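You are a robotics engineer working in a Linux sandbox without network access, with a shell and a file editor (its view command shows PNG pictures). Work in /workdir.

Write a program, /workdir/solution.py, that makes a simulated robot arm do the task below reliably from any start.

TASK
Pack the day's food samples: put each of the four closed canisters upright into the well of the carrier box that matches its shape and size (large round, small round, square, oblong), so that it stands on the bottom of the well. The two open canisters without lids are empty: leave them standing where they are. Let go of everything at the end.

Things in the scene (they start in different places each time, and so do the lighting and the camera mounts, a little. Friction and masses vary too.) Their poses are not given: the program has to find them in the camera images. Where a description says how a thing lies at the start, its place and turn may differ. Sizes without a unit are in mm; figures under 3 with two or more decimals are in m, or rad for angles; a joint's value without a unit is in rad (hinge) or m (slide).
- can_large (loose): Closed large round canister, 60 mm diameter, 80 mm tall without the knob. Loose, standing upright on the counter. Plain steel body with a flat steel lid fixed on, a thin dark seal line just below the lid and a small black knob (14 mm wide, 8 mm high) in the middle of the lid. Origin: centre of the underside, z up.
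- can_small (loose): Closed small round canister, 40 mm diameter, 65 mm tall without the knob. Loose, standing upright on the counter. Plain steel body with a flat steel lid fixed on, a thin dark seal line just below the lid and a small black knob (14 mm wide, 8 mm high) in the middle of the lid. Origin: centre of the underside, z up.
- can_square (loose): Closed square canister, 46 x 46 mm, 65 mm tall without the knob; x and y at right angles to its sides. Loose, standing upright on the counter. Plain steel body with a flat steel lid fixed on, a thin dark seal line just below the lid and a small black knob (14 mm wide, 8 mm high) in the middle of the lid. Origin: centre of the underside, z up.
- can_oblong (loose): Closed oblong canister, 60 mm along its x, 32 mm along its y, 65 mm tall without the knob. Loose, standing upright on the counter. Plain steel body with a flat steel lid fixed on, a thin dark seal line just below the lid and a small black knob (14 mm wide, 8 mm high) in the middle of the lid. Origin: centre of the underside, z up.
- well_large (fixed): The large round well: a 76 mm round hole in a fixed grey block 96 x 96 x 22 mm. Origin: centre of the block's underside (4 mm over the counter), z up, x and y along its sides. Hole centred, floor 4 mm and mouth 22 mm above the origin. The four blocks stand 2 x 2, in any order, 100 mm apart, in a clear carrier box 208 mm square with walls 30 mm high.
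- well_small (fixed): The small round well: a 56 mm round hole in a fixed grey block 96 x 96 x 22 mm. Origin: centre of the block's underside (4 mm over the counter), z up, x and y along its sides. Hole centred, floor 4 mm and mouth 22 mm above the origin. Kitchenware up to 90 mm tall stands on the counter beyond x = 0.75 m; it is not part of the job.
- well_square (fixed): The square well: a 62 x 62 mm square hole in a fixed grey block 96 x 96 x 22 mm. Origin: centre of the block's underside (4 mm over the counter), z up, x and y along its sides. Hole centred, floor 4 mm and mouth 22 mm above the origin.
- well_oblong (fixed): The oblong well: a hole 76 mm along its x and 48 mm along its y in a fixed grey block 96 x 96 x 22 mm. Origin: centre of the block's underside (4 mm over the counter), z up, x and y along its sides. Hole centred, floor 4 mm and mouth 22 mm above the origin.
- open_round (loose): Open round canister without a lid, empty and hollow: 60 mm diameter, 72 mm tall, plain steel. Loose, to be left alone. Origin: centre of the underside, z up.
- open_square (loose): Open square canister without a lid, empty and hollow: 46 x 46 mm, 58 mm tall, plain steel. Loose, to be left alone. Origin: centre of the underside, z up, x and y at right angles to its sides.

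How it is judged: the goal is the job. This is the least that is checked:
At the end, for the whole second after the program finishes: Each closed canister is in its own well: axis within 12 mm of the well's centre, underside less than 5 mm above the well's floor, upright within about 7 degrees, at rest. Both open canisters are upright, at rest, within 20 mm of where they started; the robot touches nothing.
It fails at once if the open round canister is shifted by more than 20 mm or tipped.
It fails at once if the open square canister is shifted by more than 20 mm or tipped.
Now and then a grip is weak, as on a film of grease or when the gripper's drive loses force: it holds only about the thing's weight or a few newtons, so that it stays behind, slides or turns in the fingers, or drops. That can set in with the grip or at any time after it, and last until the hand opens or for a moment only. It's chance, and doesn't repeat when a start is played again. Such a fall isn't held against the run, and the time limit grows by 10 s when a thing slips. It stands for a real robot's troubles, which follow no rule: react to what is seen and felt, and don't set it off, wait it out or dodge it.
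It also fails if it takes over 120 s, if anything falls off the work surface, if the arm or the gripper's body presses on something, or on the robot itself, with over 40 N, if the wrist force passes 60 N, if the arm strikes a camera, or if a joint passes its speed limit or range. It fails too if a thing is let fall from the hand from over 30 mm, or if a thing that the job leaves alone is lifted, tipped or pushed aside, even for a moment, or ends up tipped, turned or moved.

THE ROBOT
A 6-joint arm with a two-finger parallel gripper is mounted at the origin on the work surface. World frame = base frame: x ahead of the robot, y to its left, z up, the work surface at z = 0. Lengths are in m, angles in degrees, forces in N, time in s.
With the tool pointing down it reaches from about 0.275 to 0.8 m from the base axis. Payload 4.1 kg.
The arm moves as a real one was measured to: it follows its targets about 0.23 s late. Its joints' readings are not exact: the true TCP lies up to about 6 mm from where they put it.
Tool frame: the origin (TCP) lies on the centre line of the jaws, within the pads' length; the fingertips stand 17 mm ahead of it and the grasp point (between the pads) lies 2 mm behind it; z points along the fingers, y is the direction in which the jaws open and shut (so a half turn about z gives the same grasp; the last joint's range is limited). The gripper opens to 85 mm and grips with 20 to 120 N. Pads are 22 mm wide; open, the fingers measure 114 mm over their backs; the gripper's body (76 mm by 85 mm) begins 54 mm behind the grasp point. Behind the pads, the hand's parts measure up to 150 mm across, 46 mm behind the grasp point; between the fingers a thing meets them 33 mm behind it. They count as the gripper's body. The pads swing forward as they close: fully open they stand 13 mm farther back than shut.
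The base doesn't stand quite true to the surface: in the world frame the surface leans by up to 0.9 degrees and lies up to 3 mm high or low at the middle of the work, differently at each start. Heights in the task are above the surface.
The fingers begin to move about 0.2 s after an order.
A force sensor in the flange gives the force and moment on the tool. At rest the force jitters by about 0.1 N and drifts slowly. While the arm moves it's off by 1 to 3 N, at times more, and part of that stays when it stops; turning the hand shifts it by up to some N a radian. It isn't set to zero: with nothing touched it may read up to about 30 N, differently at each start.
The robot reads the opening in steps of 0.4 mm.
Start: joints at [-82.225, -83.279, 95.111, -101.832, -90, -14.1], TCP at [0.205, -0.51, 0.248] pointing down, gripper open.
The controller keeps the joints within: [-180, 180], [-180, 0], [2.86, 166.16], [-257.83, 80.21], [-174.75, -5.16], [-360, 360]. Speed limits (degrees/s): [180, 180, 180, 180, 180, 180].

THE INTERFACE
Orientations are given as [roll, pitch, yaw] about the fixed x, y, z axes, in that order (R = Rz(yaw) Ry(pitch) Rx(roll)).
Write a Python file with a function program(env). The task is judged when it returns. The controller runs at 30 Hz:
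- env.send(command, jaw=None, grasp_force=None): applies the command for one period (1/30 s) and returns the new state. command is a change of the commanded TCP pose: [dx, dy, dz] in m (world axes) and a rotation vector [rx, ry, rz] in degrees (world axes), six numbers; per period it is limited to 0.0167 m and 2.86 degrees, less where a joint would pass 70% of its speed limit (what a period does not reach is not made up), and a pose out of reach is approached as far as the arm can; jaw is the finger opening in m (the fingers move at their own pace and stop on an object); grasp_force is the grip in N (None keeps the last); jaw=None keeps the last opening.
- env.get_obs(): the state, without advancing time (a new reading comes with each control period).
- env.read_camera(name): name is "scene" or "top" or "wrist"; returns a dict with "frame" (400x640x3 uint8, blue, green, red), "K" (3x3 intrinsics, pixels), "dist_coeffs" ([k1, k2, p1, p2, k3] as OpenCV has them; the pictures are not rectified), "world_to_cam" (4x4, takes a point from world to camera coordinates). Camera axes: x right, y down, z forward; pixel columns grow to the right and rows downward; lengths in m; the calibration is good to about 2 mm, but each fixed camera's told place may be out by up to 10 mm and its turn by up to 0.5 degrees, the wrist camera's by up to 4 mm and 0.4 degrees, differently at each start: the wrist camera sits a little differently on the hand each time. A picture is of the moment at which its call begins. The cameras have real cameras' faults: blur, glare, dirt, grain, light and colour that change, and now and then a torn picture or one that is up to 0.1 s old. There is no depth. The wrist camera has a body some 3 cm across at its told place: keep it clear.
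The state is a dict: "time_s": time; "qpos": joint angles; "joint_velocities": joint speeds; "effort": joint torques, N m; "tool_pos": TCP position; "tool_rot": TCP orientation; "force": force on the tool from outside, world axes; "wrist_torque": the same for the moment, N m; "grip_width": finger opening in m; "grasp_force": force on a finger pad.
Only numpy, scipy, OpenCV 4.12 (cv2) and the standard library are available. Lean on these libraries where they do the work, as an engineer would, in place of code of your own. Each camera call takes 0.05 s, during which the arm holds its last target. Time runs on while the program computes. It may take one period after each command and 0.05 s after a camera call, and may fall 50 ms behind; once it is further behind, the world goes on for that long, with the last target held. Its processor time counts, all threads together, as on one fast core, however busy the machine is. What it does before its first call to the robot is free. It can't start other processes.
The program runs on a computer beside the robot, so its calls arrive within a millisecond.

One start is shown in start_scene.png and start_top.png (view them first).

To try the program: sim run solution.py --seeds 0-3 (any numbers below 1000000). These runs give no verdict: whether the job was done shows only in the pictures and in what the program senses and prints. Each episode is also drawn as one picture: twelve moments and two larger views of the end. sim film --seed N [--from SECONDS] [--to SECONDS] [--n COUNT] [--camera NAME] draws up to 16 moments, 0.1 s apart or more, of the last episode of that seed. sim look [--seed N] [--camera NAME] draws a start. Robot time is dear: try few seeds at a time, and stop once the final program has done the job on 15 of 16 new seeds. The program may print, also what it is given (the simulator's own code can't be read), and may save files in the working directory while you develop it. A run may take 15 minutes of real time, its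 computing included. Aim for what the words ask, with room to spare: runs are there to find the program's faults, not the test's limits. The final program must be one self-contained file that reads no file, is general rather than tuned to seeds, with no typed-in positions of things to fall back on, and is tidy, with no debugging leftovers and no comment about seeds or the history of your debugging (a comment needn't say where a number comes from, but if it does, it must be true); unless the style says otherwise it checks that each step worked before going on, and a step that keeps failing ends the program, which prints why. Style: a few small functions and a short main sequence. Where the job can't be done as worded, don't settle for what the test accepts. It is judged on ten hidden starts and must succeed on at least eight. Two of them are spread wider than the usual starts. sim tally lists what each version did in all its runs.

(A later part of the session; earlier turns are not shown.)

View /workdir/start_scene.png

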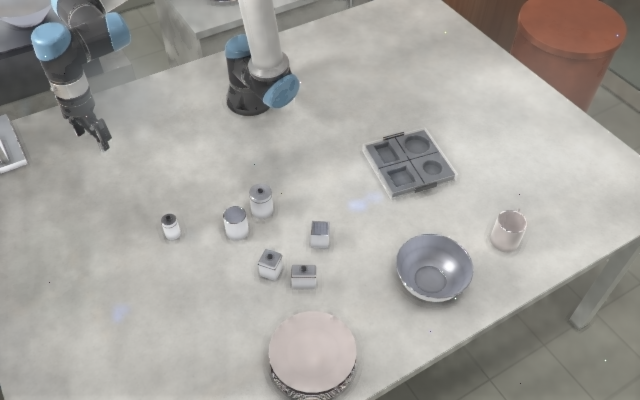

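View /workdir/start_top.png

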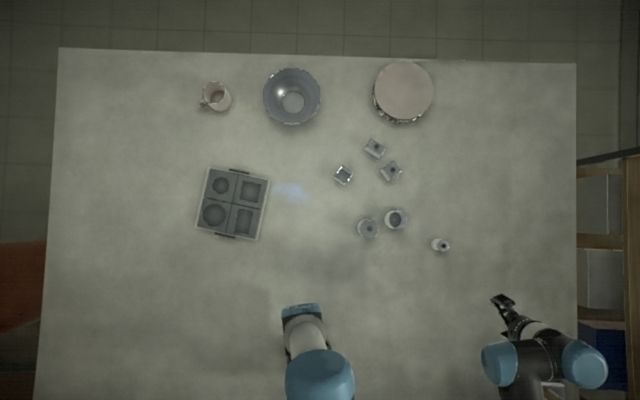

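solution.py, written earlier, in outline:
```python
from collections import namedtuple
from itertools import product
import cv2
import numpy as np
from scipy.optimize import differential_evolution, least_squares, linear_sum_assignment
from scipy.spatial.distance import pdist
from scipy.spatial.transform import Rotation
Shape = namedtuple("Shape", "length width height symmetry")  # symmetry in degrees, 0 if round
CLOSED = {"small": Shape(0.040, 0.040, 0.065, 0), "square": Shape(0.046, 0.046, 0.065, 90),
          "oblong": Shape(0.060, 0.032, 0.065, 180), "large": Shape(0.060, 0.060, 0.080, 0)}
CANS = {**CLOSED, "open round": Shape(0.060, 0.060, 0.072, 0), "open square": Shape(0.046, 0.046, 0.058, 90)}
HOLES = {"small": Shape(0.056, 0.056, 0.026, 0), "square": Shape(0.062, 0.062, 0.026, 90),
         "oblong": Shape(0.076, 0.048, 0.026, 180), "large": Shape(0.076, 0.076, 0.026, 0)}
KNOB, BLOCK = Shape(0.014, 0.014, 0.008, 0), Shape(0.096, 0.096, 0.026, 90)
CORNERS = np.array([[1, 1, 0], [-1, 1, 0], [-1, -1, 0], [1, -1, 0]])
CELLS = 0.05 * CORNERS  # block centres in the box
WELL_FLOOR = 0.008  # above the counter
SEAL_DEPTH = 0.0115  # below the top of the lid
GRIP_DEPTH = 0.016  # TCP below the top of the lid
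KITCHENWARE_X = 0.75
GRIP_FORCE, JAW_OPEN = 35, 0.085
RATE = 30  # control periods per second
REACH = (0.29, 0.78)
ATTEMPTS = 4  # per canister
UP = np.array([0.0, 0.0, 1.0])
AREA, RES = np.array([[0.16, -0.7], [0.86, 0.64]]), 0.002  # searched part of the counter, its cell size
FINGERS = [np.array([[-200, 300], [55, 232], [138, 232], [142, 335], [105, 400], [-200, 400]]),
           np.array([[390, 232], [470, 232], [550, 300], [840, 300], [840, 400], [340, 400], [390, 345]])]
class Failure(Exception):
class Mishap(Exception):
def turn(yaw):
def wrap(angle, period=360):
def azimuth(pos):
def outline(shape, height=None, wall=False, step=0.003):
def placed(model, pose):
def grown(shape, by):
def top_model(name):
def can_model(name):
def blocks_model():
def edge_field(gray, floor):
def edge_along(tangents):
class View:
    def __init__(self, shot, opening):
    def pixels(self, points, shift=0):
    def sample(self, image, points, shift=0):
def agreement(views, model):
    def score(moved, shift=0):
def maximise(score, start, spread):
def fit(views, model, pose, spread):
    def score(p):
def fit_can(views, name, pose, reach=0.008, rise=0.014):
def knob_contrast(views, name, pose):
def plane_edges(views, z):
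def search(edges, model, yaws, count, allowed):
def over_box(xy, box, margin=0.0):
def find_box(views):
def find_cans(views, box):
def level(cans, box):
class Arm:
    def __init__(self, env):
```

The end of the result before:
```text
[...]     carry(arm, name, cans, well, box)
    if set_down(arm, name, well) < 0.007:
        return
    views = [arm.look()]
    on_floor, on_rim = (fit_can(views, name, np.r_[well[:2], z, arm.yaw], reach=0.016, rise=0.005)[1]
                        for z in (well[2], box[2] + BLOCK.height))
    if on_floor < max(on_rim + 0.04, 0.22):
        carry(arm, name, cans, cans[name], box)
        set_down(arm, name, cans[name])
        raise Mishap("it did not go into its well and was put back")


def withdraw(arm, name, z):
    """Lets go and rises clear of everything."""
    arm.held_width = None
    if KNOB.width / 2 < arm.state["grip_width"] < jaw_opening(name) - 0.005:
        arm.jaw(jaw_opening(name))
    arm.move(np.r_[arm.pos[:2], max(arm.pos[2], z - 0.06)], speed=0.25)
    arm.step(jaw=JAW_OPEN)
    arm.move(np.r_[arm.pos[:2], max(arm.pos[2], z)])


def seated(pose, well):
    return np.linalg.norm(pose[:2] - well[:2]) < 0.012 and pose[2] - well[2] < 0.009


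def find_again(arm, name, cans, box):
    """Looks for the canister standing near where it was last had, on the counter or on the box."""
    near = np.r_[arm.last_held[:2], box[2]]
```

```bash
cd /workdir/dev; cat > t9.py <<'E'
import sys,pickle; sys.path.insert(0,'..')
import solution; from solution import *
from multiprocessing import Pool
cv2.setNumThreads(1)
def f(s):
    S,l=pickle.load(open(f'R{s}.pkl','rb')); V=[View(x,.085) for x in S[:15]]
    class A:
        it=iter(V[12:])
        def look_around(s,*a): return [next(s.it)]
    T=[]; 
    def lsa(t,**k): T.append(t); return linear_sum_assignment(t,**k)
    solution.linear_sum_assignment=lsa
    box,wells=measure_box(A(),find_box(V[:12])); cans=find_cans(V[:12],box); level(cans,box)
    r,c=linear_sum_assignment(T[0],maximize=True); t=T[0].copy(); good=t[r,c].min(); t[r,c]=0
    dmin=pdist([p[:2] for p in cans.values()]).min(); rmax=max(np.hypot(*cans[n][:2]) for n in CLOSED)
    todo=list(CLOSED); o=[]
    while todo:
        n=next_can(todo,cans,wells); todo.remove(n)
        o.append((round(1e3*clearance(n,cans[n],hand_yaw(n,cans[n],cans,0),cans)),round(1e3*clearance(n,wells[n],hand_yaw(n,wells[n],cans,0),cans)))); cans[n]=wells[n]
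    return f'{s} hole {good:.2f} wrong {t.max():.2f} dmin {dmin:.3f} rmax {rmax:.2f} {o}'
with Pool(4) as p: print('\n'.join(p.map(f,[12]+list(range(14,34)))))
E
OMP_NUM_THREADS=1 python3 t9.py; sed -n '520,$p' ../solution.py; awk 'length>120' ../solution.py; python3 -m pyflakes ../solution.py
```

```text
12 hole 0.65 wrong 0.21 dmin 0.097 rmax 0.70 [(88, 392), (35, 21), (81, 65), (47, 26)]
14 hole 0.74 wrong 0.35 dmin 0.118 rmax 0.61 [(55, 197), (121, 65), (63, 26), (65, 23)]
15 hole 0.75 wrong 0.39 dmin 0.101 rmax 0.68 [(29, 282), (50, 40), (191, 22), (80, 29)]
16 hole 0.68 wrong 0.38 dmin 0.078 rmax 0.68 [(23, 266), (116, 68), (22, 21), (135, 26)]
17 hole 0.70 wrong 0.26 dmin 0.102 rmax 0.71 [(70, 160), (28, 55), (26, 21), (75, 26)]
18 hole 0.59 wrong 0.34 dmin 0.091 rmax 0.72 [(41, 396), (38, 55), (176, 27), (71, 22)]
19 hole 0.68 wrong 0.24 dmin 0.076 rmax 0.67 [(44, 322), (34, 40), (74, 22), (75, 29)]
20 hole 0.70 wrong 0.25 dmin 0.126 rmax 0.62 [(54, 195), (109, 65), (79, 24), (58, 23)]
21 hole 0.62 wrong 0.24 dmin 0.085 rmax 0.71 [(37, 127), (60, 51), (51, 24), (38, 23)]
22 hole 0.60 wrong 0.21 dmin 0.091 rmax 0.73 [(105, 306), (14, 65), (49, 22), (134, 26)]
23 hole 0.84 wrong 0.51 dmin 0.102 rmax 0.72 [(79, 444), (29, 65), (79, 27), (68, 22)]
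24 hole 0.79 wrong 0.50 dmin 0.079 rmax 0.65 [(41, 284), (36, 67), (168, 24), (147, 23)]
25 hole 0.73 wrong 0.40 dmin 0.104 rmax 0.69 [(80, 288), (26, 55), (20, 21), (147, 26)]
26 hole 0.67 wrong 0.32 dmin 0.083 rmax 0.72 [(56, 169), (58, 72), (34, 26), (76, 22)]
27 hole 0.77 wrong 0.36 dmin 0.119 rmax 0.69 [(53, 315), (121, 65), (49, 27), (29, 22)]
28 hole 0.49 wrong 0.17 dmin 0.089 rmax 0.66 [(21, 299), (57, 75), (82, 27), (54, 22)]
29 hole 0.49 wrong 0.18 dmin 0.090 rmax 0.69 [(45, 373), (47, 52), (51, 22), (223, 26)]
30 hole 0.72 wrong 0.35 dmin 0.087 rmax 0.66 [(43, 271), (20, 68), (27, 21), (55, 26)]
31 hole 0.58 wrong 0.17 dmin 0.100 rmax 0.70 [(13, 188), (54, 55), (50, 26), (59, 23)]
32 hole 0.75 wrong 0.25 dmin 0.097 rmax 0.64 [(55, 392), (117, 55), (34, 21), (48, 26)]
33 hole 0.71 wrong 0.35 dmin 0.123 rmax 0.62 [(60, 359), (29, 55), (110, 21), (215, 26)]
    near = np.r_[arm.last_held[:2], box[2]]

    def allowed(xy):
        taken = [np.linalg.norm(xy - cans[other][:2], axis=-1) < 0.035 for other in cans.keys() - {name}]
        return (np.linalg.norm(xy - near[:2], axis=-1) < 0.18) & ~np.any(taken, axis=0)
    for yaw in (arm.yaw, arm.yaw + np.copysign(90, azimuth(near) - arm.yaw)):
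        views = arm.look_around(near, yaw, [[0.08, 0.06, 0.3], [0.08, -0.08, 0.3], [-0.01, 0, 0.3]])
        fits = [fit_can(views, name, rough + np.r_[0, 0, z, 0])
                for z in (box[2], box[2] + BLOCK.height)
                for rough in search(plane_edges(views, z + CANS[name].height), top_model(name),
                                    range(0, CANS[name].symmetry or 1, 8), 3, allowed)]
        pose, score = max(fits, key=lambda found: found[1])
        if score > 0.28 and knob_contrast(views, name, pose) > 0.1:
            return pose
    raise Failure(f"the {name} canister is no longer to be seen standing upright")


def pack(arm, name, cans, well, box):
    """Moves one canister into its well and checks that it stands there."""
    for _ in range(ATTEMPTS):
        try:
            pick(arm, name, cans)
            place(arm, name, cans, well, box)
            withdraw(arm, name, box[2] + 0.18)
            views = [arm.look()]
            cans[name], score = fit_can(views, name, well, reach=0.014, rise=0.003)
            if score < 0.35 or knob_contrast(views, name, cans[name]) < 0.2 or not seated(cans[name], well):
                raise Mishap("it is not clearly seen in its well")
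        except Mishap as why:
            print(f"{name} canister: {why}")
            withdraw(arm, name, box[2] + 0.18)
            cans[name] = find_again(arm, name, cans, box)
        if seated(cans[name], well):
            return
    raise Failure(f"the {name} canister is not in its well after {ATTEMPTS} attempts")


def program(env):
    arm = Arm(env)
    try:
        views = survey(arm)
        box, wells = measure_box(arm, find_box(views))
        for view in views:
            view.pose[:, 3] += arm.camera_shift
        cans = find_cans(views, box)
        level(cans, box)
        todo = list(CLOSED)
        while todo:
            name = next_can(todo, cans, wells)
            pack(arm, name, cans, wells[name], box)
            todo.remove(name)
        print("All four canisters stand in their wells.")
    except Failure as why:
        print(f"Stopped: {why}")
```

```bash
cd /workdir; sim run solution.py --seeds 500-507 | tee dev/fin1.txt | grep -v drawn;  sim run solution.py --seeds 508-515 | tee dev/fin2.txt | grep -v drawn
```

```text
seed 500: ran (78.87 s, 2.88 s of it while the program computed)
  peaks (forces smoothed over 0.04 s; joint_speed as a share of its limit): {'wrist_N': 15.57, 'joint_speed': 0.41}
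  printed:
    All four canisters stand in their wells.
seed 501: ran (74.48 s, 3.29 s of it while the program computed)
  peaks (forces smoothed over 0.04 s; joint_speed as a share of its limit): {'wrist_N': 16.31, 'joint_speed': 0.41}
  printed:
    All four canisters stand in their wells.
seed 502: ran (78.95 s, 3.27 s of it while the program computed)
  peaks (forces smoothed over 0.04 s; joint_speed as a share of its limit): {'wrist_N': 19.46, 'joint_speed': 0.42}
  printed:
    All four canisters stand in their wells.
seed 503: ran (81.1 s, 4.22 s of it while the program computed)
  peaks (forces smoothed over 0.04 s; joint_speed as a share of its limit): {'wrist_N': 13.28, 'joint_speed': 0.41}
  printed:
    All four canisters stand in their wells.
seed 504: ran (83.98 s, 3.45 s of it while the program computed)
  peaks (forces smoothed over 0.04 s; joint_speed as a share of its limit): {'wrist_N': 18.44, 'joint_speed': 0.58}
  printed:
    large canister: it slipped out of the fingers
    All four canisters stand in their wells.
seed 505: ran (75.63 s, 2.95 s of it while the program computed)
  peaks (forces smoothed over 0.04 s; joint_speed as a share of its limit): {'wrist_N': 17.41, 'joint_speed': 0.41}
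  printed:
    All four canisters stand in their wells.
seed 506: ran (77.28 s, 2.87 s of it while the program computed)
  peaks (forces smoothed over 0.04 s; joint_speed as a share of its limit): {'wrist_N': 14.87, 'joint_speed': 0.49}
  printed:
    All four canisters stand in their wells.
seed 507: ran (74.87 s, 3.15 s of it while the program computed)
  peaks (forces smoothed over 0.04 s; joint_speed as a share of its limit): {'wrist_N': 20.56, 'joint_speed': 0.45}
  printed:
    All four canisters stand in their wells.
8 run
seed 508: ran (72.05 s, 2.73 s of it while the program computed)
  peaks (forces smoothed over 0.04 s; joint_speed as a share of its limit): {'wrist_N': 19.22, 'joint_speed': 0.41}
  printed:
    All four canisters stand in their wells.
seed 509: ran (84.93 s, 3.66 s of it while the program computed)
  peaks (forces smoothed over 0.04 s; joint_speed as a share of its limit): {'wrist_N': 12.36, 'joint_speed': 0.53}
  printed:
    large canister: it is not clearly seen in its well
    All four canisters stand in their wells.
seed 510: ran (74.86 s, 2.21 s of it while the program computed)
  peaks (forces smoothed over 0.04 s; joint_speed as a share of its limit): {'wrist_N': 18.3, 'joint_speed': 0.49}
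  printed:
    All four canisters stand in their wells.
seed 511: ran (74.12 s, 3.17 s of it while the program computed)
  peaks (forces smoothed over 0.04 s; joint_speed as a share of its limit): {'wrist_N': 14.77, 'joint_speed': 0.49}
  printed:
    All four canisters stand in their wells.
seed 512: ran (77.86 s, 2.91 s of it while the program computed)
  peaks (forces smoothed over 0.04 s; joint_speed as a share of its limit): {'wrist_N': 14.01, 'joint_speed': 0.61}
  printed:
    All four canisters stand in their wells.
seed 513: ran (79.58 s, 2.66 s of it while the program computed)
  peaks (forces smoothed over 0.04 s; joint_speed as a share of its limit): {'wrist_N': 15.6, 'joint_speed': 0.6}
  printed:
    All four canisters stand in their wells.
seed 514: ran (75.91 s, 3.09 s of it while the program computed)
  peaks (forces smoothed over 0.04 s; joint_speed as a share of its limit): {'wrist_N': 18.64, 'joint_speed': 0.57}
  printed:
    All four canisters stand in their wells.
seed 515: ran (74.5 s, 1.98 s of it while the program computed)
  peaks (forces smoothed over 0.04 s; joint_speed as a share of its limit): {'wrist_N': 15.99, 'joint_speed': 0.41}
  printed:
    All four canisters stand in their wells.
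8 run
```

```bash
cd /workdir; python3 - <<'E'
import cv2,glob,numpy as np
for k in (0,1):
    T=[]
    for s in range(500+8*k,508+8*k):
        I=cv2.imread(sorted(glob.glob(f'pics/film_*_{s}.png'))[-1])
        w=cv2.resize(I[675:,:600],(400,300)); 
        a,b=(cv2.resize(x[40:190,50:250],(200,150)) for x in (I[:225,:300],I[450:675,900:]))
        t=np.hstack([w,np.vstack([a,b]),cv2.resize(I[760:1040,740:1090],(375,300))])
        t=(255*(t/255.)**.7).astype(np.uint8); cv2.putText(t,str(s),(5,290),0,.8,(0,0,255),2); T.append(t)
    cv2.imwrite(f'dev/e{k}.png',np.vstack([np.hstack(T[i:i+2]) for i in range(0,8,2)]))
E
sim tally | tail -15
```

View /workdir/dev/e0.png

View /workdir/dev/e1.png

```text
version 1, dev/probe.py: 1 runs, on seeds 0; peak wrist force 0 N, highest fall 0 mm, largest shift of a thing to be left alone 0 mm
version 2, dev/collect.py: 6 runs, on seeds 1-6; peak wrist force 2 N, highest fall 0 mm, largest shift of a thing to be left alone 0 mm
version 3, dev/collect2.py: 8 runs, on seeds 10-17; peak wrist force 2 N, highest fall 0 mm, largest shift of a thing to be left alone 0 mm
version 4, dev/v1.py: 4 runs, on seeds 10-13; peak wrist force 21 N, highest fall 0 mm, largest shift of a thing to be left alone 0 mm
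version 5, dev/v.py: 6 runs, on seeds 12-17; peak wrist force 2 N, highest fall 0 mm, largest shift of a thing to be left alone 0 mm
version 6, dev/v.py: 1 runs, on seeds 12; peak wrist force 18 N, highest fall 0 mm, largest shift of a thing to be left alone 0 mm
version 7, dev/v.py: 8 runs, on seeds 14-21; peak wrist force 24 N, highest fall 4 mm, largest shift of a thing to be left alone 0 mm
version 8, dev/v.py: 12 runs, on seeds 19-30; peak wrist force 20 N, highest fall 0 mm, largest shift of a thing to be left alone 0 mm
version 9, dev/v.py: 3 runs, on seeds 31-33; peak wrist force 38 N, highest fall 14 mm, largest shift of a thing to be left alone 0 mm
version 10, dev/v.py: 3 runs, on seeds 31-33; peak wrist force 35 N, highest fall 6 mm, largest shift of a thing to be left alone 0 mm
version 11, dev/v.py: 2 runs, on seeds 31-32; peak wrist force 21 N, highest fall 0 mm, largest shift of a thing to be left alone 0 mm
version 12, solution.py as it stands: 16 runs, on seeds 500-515; peak wrist force 21 N, highest fall 0 mm, largest shift of a thing to be left alone 0 mm
```

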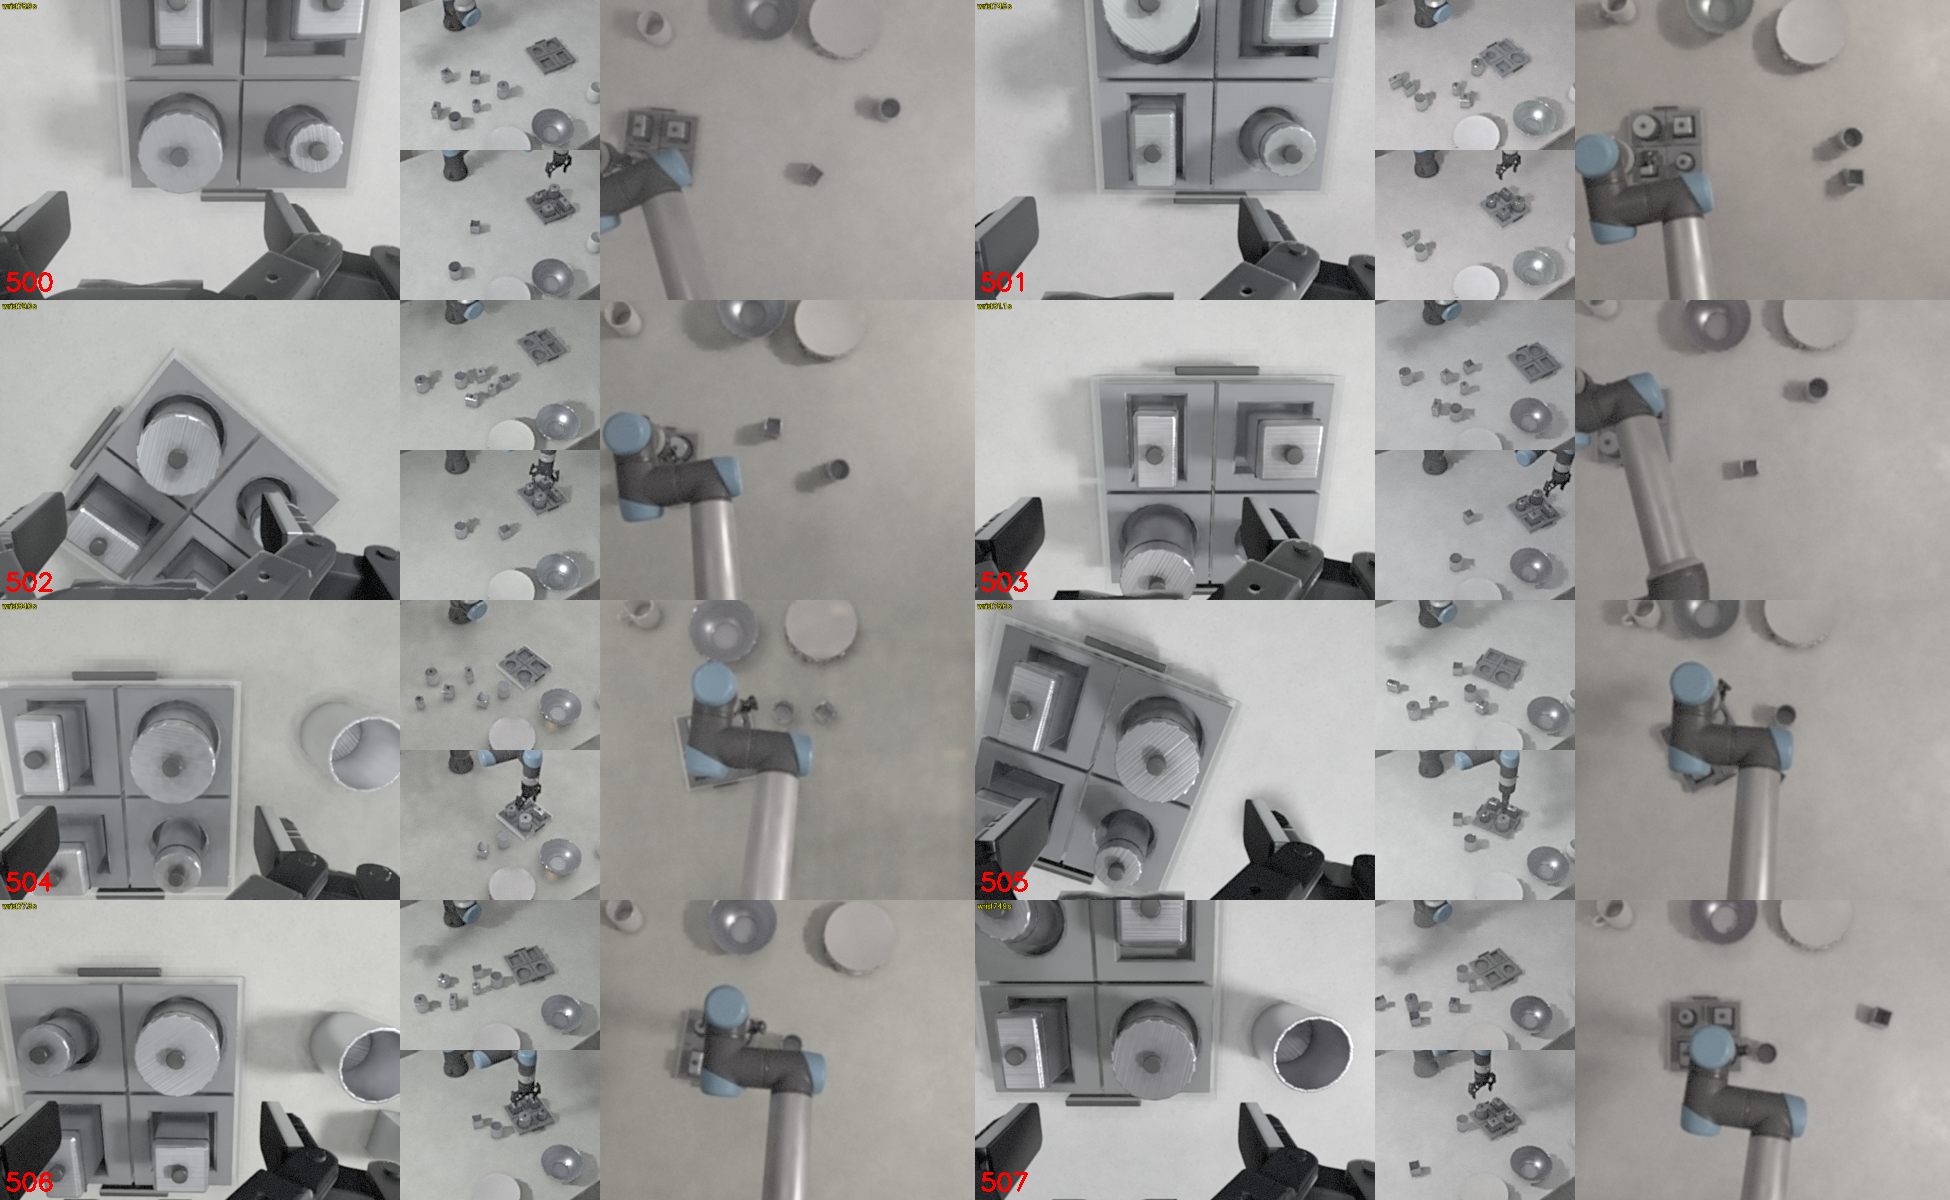

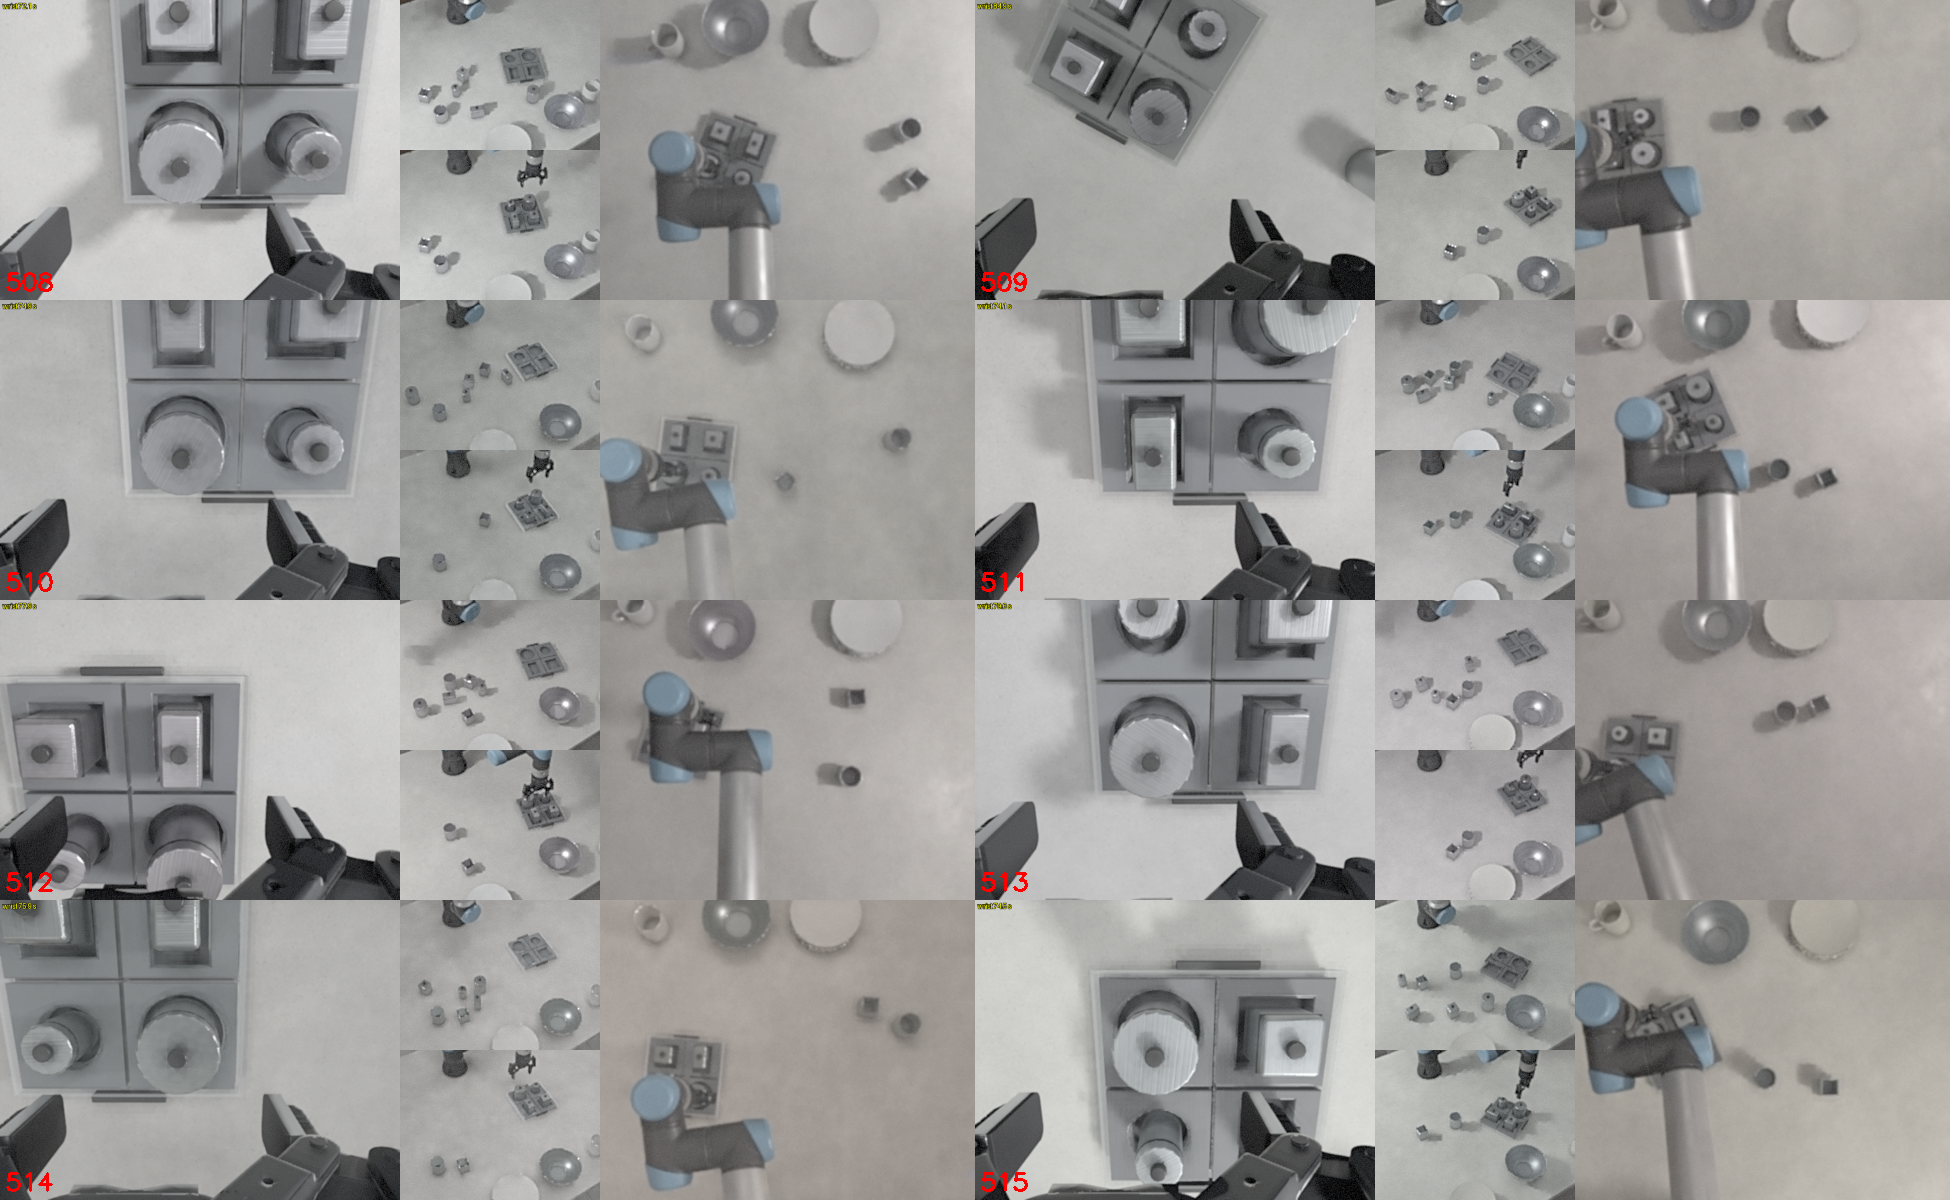

